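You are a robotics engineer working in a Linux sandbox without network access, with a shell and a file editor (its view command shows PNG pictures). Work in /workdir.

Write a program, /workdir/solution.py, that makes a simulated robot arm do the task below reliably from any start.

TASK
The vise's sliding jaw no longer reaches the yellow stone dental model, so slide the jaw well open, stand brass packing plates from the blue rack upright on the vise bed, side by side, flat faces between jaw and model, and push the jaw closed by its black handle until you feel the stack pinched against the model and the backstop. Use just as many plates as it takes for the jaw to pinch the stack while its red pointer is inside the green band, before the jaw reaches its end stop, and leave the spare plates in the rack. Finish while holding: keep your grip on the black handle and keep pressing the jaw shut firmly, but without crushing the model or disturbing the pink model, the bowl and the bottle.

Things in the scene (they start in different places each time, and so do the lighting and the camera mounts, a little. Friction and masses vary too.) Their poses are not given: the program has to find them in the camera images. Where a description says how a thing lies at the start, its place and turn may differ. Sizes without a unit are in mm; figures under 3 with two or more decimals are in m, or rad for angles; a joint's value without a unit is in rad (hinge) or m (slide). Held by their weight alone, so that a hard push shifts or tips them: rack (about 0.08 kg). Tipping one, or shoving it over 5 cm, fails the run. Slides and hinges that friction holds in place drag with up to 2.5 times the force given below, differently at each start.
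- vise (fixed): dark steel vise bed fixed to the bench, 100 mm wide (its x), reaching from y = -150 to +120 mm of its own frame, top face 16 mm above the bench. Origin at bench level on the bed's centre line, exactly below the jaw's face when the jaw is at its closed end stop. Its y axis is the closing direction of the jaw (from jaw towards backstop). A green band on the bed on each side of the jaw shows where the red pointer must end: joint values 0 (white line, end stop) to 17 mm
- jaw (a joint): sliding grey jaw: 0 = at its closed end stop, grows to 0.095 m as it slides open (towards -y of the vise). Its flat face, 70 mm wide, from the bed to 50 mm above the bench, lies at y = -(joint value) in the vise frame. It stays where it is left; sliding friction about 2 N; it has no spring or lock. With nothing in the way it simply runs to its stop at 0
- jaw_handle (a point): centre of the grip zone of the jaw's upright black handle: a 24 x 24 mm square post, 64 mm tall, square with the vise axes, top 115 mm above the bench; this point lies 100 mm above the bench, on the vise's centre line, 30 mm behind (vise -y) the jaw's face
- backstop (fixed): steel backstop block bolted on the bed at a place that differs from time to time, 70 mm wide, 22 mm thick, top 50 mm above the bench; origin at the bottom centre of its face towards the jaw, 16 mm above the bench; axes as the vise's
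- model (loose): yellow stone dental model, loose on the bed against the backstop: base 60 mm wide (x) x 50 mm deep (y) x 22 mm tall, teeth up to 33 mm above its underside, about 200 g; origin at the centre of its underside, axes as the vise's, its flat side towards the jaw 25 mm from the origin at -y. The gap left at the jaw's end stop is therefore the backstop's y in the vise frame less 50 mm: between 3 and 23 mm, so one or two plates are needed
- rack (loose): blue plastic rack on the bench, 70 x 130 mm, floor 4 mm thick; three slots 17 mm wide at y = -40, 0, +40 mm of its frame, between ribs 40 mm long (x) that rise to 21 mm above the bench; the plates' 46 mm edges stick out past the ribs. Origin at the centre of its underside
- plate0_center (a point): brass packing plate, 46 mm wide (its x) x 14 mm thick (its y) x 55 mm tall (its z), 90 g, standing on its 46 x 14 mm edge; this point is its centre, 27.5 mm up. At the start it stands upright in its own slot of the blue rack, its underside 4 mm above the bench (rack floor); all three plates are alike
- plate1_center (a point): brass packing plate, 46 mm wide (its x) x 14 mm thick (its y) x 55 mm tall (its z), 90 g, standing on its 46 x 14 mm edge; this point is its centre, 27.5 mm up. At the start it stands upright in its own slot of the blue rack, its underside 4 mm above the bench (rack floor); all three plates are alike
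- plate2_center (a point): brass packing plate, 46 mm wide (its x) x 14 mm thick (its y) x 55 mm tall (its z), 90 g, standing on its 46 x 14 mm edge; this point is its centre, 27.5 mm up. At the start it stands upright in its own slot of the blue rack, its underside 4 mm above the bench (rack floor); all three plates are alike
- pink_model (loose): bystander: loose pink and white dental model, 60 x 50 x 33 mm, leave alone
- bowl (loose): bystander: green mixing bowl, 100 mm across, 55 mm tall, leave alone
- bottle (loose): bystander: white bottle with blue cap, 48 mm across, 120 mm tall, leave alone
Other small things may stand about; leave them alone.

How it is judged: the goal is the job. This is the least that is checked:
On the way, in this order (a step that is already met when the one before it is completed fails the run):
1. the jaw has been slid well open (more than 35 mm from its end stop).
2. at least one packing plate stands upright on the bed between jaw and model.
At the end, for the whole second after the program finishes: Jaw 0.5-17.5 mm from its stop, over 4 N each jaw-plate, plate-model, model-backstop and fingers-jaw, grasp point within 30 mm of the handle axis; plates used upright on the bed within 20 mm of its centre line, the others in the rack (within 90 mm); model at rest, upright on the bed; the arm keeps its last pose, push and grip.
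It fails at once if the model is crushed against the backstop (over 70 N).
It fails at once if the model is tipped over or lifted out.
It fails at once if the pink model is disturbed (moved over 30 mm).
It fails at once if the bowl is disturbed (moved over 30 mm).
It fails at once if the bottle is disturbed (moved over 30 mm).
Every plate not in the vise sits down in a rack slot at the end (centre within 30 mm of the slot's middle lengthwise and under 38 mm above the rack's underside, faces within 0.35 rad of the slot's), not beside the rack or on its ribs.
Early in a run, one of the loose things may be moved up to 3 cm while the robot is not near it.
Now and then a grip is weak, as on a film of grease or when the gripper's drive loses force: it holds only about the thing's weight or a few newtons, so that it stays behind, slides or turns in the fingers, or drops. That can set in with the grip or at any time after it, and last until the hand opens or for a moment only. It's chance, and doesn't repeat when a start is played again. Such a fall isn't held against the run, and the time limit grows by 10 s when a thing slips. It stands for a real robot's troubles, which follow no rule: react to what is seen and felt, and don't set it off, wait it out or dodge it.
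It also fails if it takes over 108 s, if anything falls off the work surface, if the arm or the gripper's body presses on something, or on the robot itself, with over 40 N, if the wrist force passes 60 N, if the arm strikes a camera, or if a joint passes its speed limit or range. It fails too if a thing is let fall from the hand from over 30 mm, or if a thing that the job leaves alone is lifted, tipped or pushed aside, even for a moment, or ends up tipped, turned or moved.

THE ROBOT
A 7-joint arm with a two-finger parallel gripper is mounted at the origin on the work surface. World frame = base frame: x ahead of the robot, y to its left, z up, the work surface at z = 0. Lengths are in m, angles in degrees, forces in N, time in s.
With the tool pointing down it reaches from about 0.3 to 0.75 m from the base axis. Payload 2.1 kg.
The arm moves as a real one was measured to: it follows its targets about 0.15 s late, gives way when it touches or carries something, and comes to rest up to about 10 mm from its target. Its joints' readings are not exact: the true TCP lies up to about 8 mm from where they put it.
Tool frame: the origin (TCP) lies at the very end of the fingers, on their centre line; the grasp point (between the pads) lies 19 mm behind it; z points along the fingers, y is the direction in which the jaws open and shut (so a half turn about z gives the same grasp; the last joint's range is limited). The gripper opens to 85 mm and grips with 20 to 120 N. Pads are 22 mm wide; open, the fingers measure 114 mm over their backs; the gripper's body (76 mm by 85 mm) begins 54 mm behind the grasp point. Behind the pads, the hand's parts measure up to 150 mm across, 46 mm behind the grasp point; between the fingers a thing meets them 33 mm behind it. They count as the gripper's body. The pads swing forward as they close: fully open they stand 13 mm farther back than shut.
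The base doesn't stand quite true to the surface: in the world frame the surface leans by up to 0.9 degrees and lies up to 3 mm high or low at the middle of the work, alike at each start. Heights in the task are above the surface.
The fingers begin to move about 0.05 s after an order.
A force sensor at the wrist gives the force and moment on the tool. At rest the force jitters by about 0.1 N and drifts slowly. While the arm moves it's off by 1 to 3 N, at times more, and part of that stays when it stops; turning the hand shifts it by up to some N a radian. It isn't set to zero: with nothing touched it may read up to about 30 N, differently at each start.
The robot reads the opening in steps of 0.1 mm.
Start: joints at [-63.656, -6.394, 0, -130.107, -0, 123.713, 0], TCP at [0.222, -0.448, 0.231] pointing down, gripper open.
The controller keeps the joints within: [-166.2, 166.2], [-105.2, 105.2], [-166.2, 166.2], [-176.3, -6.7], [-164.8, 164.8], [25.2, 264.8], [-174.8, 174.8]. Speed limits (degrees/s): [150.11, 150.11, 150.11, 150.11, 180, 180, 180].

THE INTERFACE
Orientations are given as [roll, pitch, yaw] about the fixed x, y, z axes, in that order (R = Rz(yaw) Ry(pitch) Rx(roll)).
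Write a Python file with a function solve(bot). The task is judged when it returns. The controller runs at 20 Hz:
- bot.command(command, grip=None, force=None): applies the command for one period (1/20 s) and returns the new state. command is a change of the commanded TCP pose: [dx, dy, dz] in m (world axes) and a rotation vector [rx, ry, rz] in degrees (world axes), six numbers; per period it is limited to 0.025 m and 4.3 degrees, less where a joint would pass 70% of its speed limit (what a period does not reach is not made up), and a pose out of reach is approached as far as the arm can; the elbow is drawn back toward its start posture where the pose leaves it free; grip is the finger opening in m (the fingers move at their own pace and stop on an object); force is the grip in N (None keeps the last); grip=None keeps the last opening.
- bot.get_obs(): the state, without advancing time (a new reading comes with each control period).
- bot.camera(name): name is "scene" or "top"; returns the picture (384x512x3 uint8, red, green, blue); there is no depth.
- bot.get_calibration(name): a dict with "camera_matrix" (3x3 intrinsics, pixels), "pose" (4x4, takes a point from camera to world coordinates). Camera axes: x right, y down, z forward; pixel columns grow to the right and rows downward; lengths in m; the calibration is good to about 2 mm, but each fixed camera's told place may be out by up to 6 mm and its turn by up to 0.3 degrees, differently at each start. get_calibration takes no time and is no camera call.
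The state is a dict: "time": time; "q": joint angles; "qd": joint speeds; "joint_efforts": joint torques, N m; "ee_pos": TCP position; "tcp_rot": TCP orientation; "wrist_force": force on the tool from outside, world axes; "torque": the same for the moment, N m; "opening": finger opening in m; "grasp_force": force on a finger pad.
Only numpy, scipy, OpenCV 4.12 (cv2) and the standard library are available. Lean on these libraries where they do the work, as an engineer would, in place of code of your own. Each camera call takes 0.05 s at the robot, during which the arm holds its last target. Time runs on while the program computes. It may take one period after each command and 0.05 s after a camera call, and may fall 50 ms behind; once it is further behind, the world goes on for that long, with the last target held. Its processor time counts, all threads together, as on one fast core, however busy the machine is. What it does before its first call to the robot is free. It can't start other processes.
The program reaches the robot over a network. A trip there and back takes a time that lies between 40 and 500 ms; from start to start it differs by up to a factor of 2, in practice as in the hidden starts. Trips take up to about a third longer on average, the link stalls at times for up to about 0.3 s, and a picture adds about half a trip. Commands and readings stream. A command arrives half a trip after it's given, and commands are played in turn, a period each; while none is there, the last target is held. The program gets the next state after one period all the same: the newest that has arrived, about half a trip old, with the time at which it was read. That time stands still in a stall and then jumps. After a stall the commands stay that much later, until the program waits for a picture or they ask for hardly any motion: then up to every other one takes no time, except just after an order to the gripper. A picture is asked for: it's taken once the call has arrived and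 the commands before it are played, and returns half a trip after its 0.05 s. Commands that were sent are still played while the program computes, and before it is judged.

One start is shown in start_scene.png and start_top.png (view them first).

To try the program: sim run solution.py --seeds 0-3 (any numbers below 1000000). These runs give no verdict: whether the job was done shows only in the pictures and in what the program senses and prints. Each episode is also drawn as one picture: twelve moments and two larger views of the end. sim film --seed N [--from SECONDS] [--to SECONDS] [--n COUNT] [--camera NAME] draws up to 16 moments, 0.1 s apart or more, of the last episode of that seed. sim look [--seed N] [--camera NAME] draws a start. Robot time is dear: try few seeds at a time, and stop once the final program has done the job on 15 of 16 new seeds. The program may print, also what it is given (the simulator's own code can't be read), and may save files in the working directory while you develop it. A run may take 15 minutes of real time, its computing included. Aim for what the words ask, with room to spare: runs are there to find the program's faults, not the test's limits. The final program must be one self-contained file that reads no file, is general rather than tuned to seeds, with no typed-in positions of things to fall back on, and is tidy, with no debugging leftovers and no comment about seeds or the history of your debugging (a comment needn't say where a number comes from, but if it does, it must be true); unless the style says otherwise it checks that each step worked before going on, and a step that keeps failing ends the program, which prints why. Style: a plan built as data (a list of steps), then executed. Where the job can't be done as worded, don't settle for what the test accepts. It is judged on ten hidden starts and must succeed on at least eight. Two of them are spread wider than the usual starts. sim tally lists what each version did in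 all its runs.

View /workdir/start_scene.png

View /workdir/start_top.png

```bash
cd /workdir; ls -la; sim --help; sim run --help; sim look --help; sim film --help; nproc; python3 -c "import cv2,scipy,numpy;print(cv2.__version__,scipy.__version__,numpy.__version__)"
```

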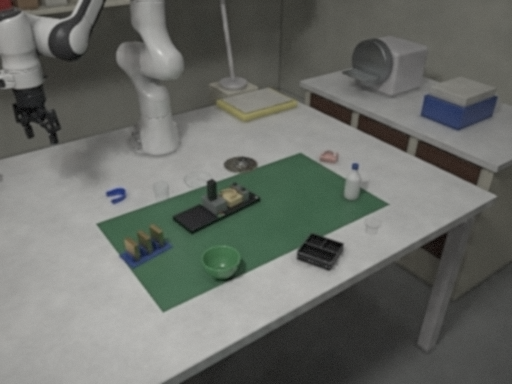

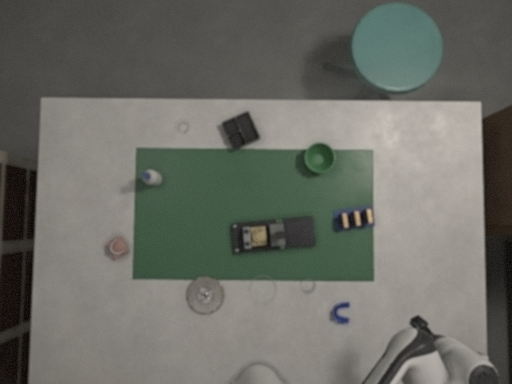

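```text
total 472
drwxr-xr-x  3 agent agent   4096 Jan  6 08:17 .
drwxr-xr-x 23 root  root    4096 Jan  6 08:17 ..
drwxr-xr-x  2 agent agent   4096 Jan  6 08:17 pics
-rw-r--r--  1 agent agent 241403 Jan  1  1970 start_scene.png
-rw-r--r--  1 agent agent 226166 Jan  1  1970 start_top.png
usage: sim [-h] {run,look,film,tally} ...

positional arguments:
  {run,look,film,tally}

options:
  -h, --help            show this help message and exit
usage: sim run [-h] [--seeds SEEDS] [--film] program

positional arguments:
  program

options:
  -h, --help     show this help message and exit
  --seeds SEEDS
  --film
usage: sim look [-h] [--seed SEED] [--camera CAMERA]

options:
  -h, --help       show this help message and exit
  --seed SEED
  --camera CAMERA
usage: sim film [-h] [--seed SEED] [--from START] [--to STOP] [--n N]
                [--camera CAMERA]

options:
  -h, --help       show this help message and exit
  --seed SEED
  --from START
  --to STOP
  --n N
  --camera CAMERA
4
4.12.0 1.16.1 2.3.5
```

```bash
cd /workdir; cat > grab.py <<'E'
import numpy as np, pickle, time, os, glob
def solve(bot):
    d={}
    d['obs']=bot.get_obs()
    for c in ('scene','top'):
        d[c]=[bot.camera(c) for _ in range(3)]
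        d['cal_'+c]=bot.get_calibration(c)
    print(d['obs'], d['cal_scene'], d['cal_top'])
    print(bot.get_obs()['time'])
    n=len(glob.glob('data/g*.pkl'))
    pickle.dump(d,open('data/g%02d.pkl'%n,'wb'))
E
mkdir -p data; time sim run grab.py --seeds 0; sim look --seed 1; ls pics data; sim tally
```

```text
seed 0: ran (3.11 s)
  peaks (forces smoothed over 0.04 s; joint_speed as a share of its limit): {'wrist_N': 0.04, 'joint_speed': 0.0}
  printed:
    {'time': 0.0, 'q': array([-6.36570024e+01, -6.43282535e+00,  2.68114345e-03, -1.30154557e+02,
           -1.01007840e-05,  1.23702894e+02,  2.64516302e-03]), 'qd': array([-0.09938971, -0.00666291, -0.06983521,  0.02726383,  0.04766309,
            0.1316857 ,  0.00219176]), 'joint_efforts': array([ 1.40450085e-01, -2.67872886e+01,  8.36486259e-02,  2.28938428e+01,
            6.61345868e-01,  2.41638737e+00, -1.30348114e-02]), 'ee_pos': array([ 0.22174781, -0.44777511,  0.2312621 ]), 'tcp_rot': array([ 1.79999690e+02,  1.88376493e-02, -6.36569778e+01]), 'wrist_force': array([  3.76388222,   7.31843508, -12.26375294]), 'torque': array([ 0.21732133, -0.01156177,  0.057761  ]), 'grasp_force': 0.0, 'opening': 0.085386} {'camera_matrix': array([[481.82292735,   0.        , 256.18567666],
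           [  0.        , 481.82292735, 198.40733935],
           [  0.        ,   0.        ,   1.        ]]), 'pose': array([[ 0.60092394,  0.45172137, -0.65942264,  1.54304906],
           [ 0.7993006 , -0.34269675,  0.49363701, -0.68437692],
           [-0.00299561, -0.82371521, -0.56699584,  0.87652183],
           [ 0.        ,  0.        ,  0.        ,  1.        ]])} {'camera_matrix': array([[441.76528764,   0.        , 263.9271434 ],
           [  0.        , 441.76528764, 190.92488611],
           [  0.        ,   0.        ,   1.        ]]), 'pose': array([[-0.00733658, -0.99743548,  0.07119442,  0.53722499],
           [-0.99995504,  0.00689011, -0.00651465, -0.00173459],
           [ 0.00600741, -0.07123901, -0.99744118,  1.44760818],
           [ 0.        ,  0.        ,  0.        ,  1.        ]])}
    1.725
1 run
picture: /workdir/pics/look_1.png
data:
g00.pkl

pics:
look_1.png
version 1, grab.py: 1 runs, on seeds 0; peak wrist force 0 N, highest fall 0 mm, largest shift of a thing to be left alone 0 mm
The program as it stands hasn't run.

real	0m6.005s
user	0m0.028s
sys	0m0.004s
```

```bash
cd /workdir; sed -i '/print(d/d' grab.py; sim run grab.py --seeds 1-11 | grep -v peaks; ls data pics; python3 -c "
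import pickle,cv2,numpy as np,glob
T=[];S=[]
for f in sorted(glob.glob('data/g*.pkl')):
    d=pickle.load(open(f,'rb'));T.append(d['top'][0]);S.append(d['scene'][0]);print(d['cal_top']['pose'][:3,3].round(3),d['cal_scene']['pose'][:3,3].round(3),d['cal_top']['camera_matrix'][0], np.std(d['top'][0].astype(float)-d['top'][1]))
for n,A in (('T',T),('S',S)):
    cv2.imwrite('m%s.png'%n,np.vstack([np.hstack(A[i:i+3]) for i in range(0,12,3)])[...,::-1])
"
```

View /workdir/mT.png

View /workdir/mS.png

```text
seed 1: ran (2.78 s)
  printed:
    1.4167
seed 2: ran (2.58 s)
  printed:
    1.2333
seed 3: ran (2.57 s)
  printed:
    1.2167
seed 4: ran (2.55 s)
  printed:
    1.2
seed 5: ran (2.5 s)
  printed:
    1.15
seed 6: ran (2.54 s)
  printed:
    1.1917
seed 7: ran (2.61 s)
  printed:
    1.25
seed 8: ran (2.64 s)
  printed:
    1.2833
seed 9: ran (3.24 s)
  printed:
    1.85
seed 10: ran (2.61 s)
  printed:
    1.25
seed 11: ran (2.72 s)
  printed:
    1.3583
11 run
data:
g00.pkl
g01.pkl
g02.pkl
g03.pkl
g04.pkl
g05.pkl
g06.pkl
g07.pkl
g08.pkl
g09.pkl
g10.pkl
g11.pkl

pics:
look_1.png
[ 0.537 -0.002  1.448] [ 1.543 -0.684  0.877] [441.76528764   0.         263.9271434 ] 2.386479545241389
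[0.52  0.009 1.469] [ 1.546 -0.706  0.838] [441.76528764   0.         263.9271434 ] 2.321056485136911
[0.531 0.026 1.474] [ 1.562 -0.678  0.862] [441.76528764   0.         263.9271434 ] 2.4663300617160946
[0.544 0.009 1.475] [ 1.562 -0.694  0.864] [441.76528764   0.         263.9271434 ] 2.3510205781605173
[ 0.521 -0.004  1.472] [ 1.559 -0.669  0.863] [441.76528764   0.         263.9271434 ] 2.260025574104321
[0.53  0.021 1.46 ] [ 1.549 -0.697  0.862] [441.76528764   0.         263.9271434 ] 2.5287774997366923
[ 0.557 -0.005  1.462] [ 1.545 -0.69   0.869] [441.76528764   0.         263.9271434 ] 2.2445169665784324
[0.552 0.017 1.464] [ 1.576 -0.685  0.837] [441.76528764   0.         263.9271434 ] 2.4261560160215567
[ 5.170e-01 -1.000e-03  1.453e+00] [ 1.537 -0.702  0.838] [441.76528764   0.         263.9271434 ] 2.3054634223983292
[0.53  0.008 1.473] [ 1.55  -0.677  0.849] [441.76528764   0.         263.9271434 ] 2.4494115843796433
[ 5.570e-01 -1.000e-03  1.479e+00] [ 1.546 -0.68   0.861] [441.76528764   0.         263.9271434 ] 2.4489025934783
[5.270e-01 1.000e-03 1.479e+00] [ 1.538 -0.668  0.862] [441.76528764   0.         263.9271434 ] 2.245926226482238
```

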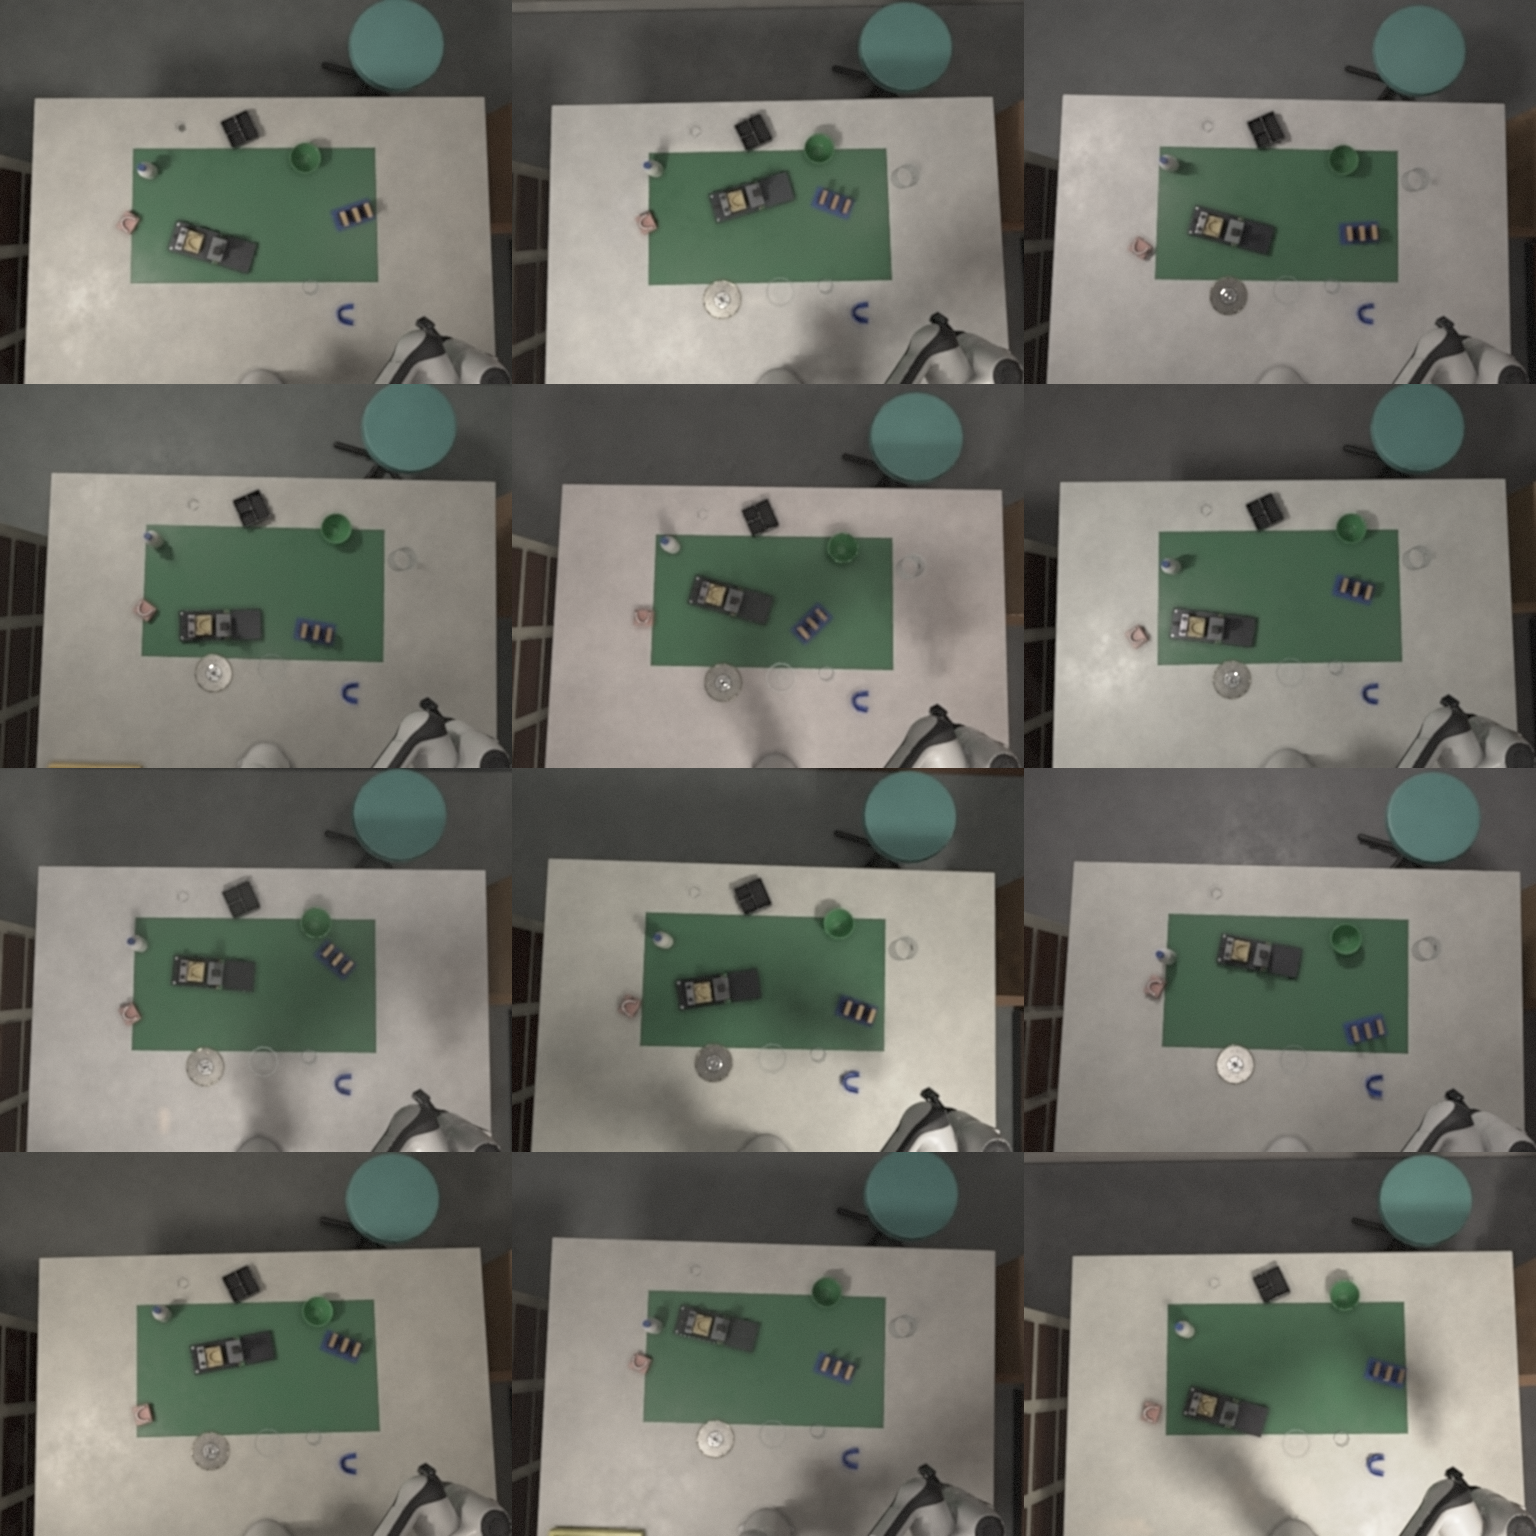

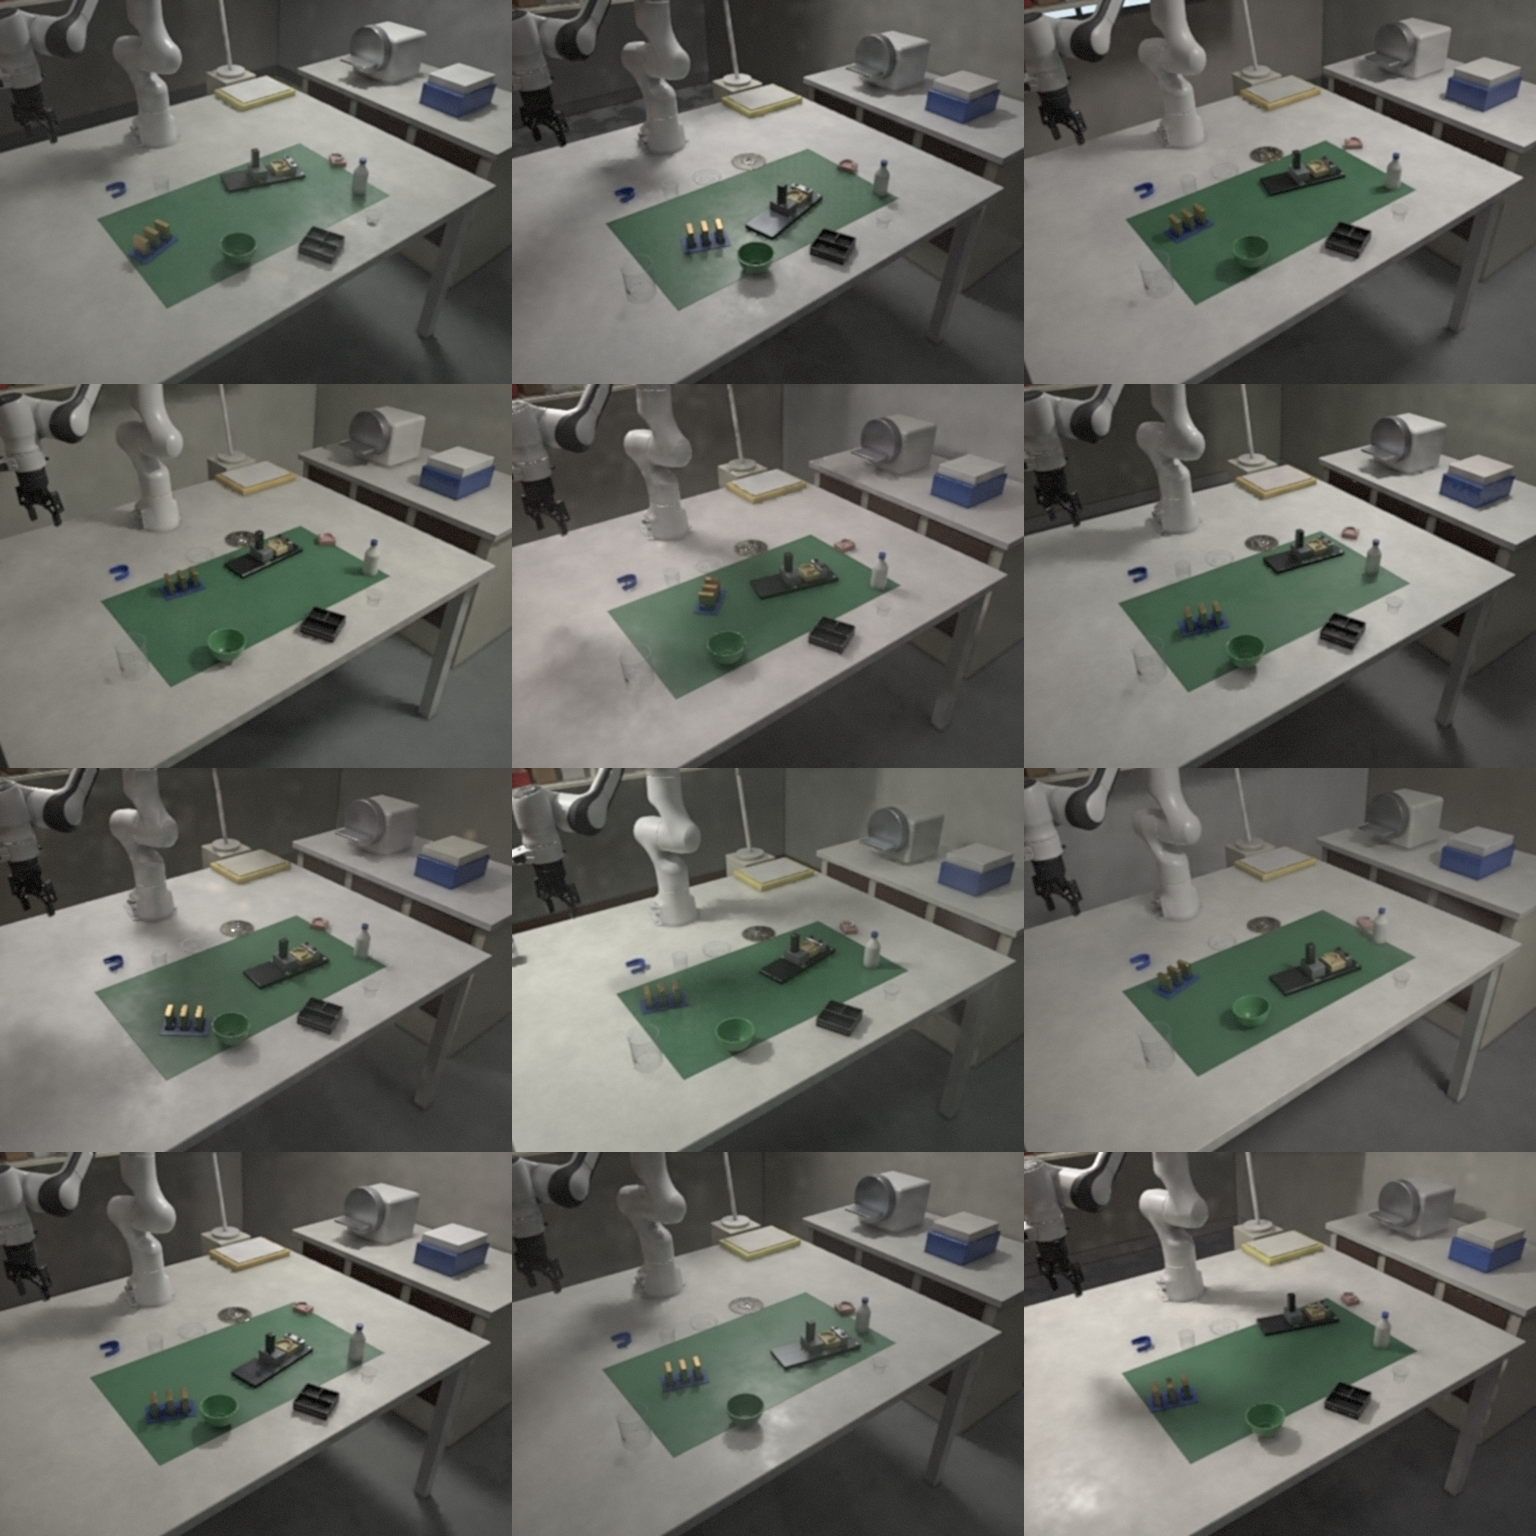

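```bash
cd /workdir; cat > z.py <<'E'
import pickle,cv2,numpy as np,glob
def proj(cal,P):
    T=np.linalg.inv(cal['pose']);p=(P@T[:3,:3].T+T[:3,3])@cal['camera_matrix'].T;return p[...,:2]/p[...,2:]
V=[(212,245),(240,197),(208,230),(220,241),(218,217),(190,243),(213,206),(207,222),(235,188),(233,199),(206,176),(202,258)]
R=[(354,214),(322,202),(336,234),(315,248),(300,240),(331,205),(336,191),(345,242),(342,262),(343,194),(324,215),(362,221)]
A=[];B=[];C=[];D=[]
for i in range(12):
    d=pickle.load(open('data/g%02d.pkl'%i,'rb'));t=np.mean(d['top'],0).astype(np.float32);s=np.mean(d['scene'],0).astype(np.float32)
    def crop(im,c,w,h,k):
        return cv2.resize(cv2.getRectSubPix(im,(w,h),c),None,fx=k,fy=k,interpolation=cv2.INTER_CUBIC)
    def w(px):
        c=d['cal_top'];r=c['pose'][:3,:3]@np.linalg.inv(c['camera_matrix'])@[*px,1];o=c['pose'][:3,3];return o+r*(0.03-o[2])/r[2]
    A.append(crop(t,V[i],100,60,6));B.append(crop(t,R[i],56,56,7))
    C.append(crop(s,tuple(proj(d['cal_scene'],w(V[i]))),100,66,6));D.append(crop(s,tuple(proj(d['cal_scene'],w(R[i]))),64,64,6))
for n,X,k in (('A',A,3),('B',B,4),('C',C,3),('D',D,4)):
    cv2.imwrite('m%s.png'%n,np.clip(1.5*np.vstack([np.hstack(X[i:i+k]) for i in range(0,12,k)])[...,::-1],0,255))
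E
python3 z.py
```

View /workdir/mA.png

View /workdir/mB.png

View /workdir/mC.png

View /workdir/mD.png

```text
[ WARN:0@0.289] global loadsave.cpp:1063 imwrite_ Unsupported depth image for selected encoder is fallbacked to CV_8U.
```

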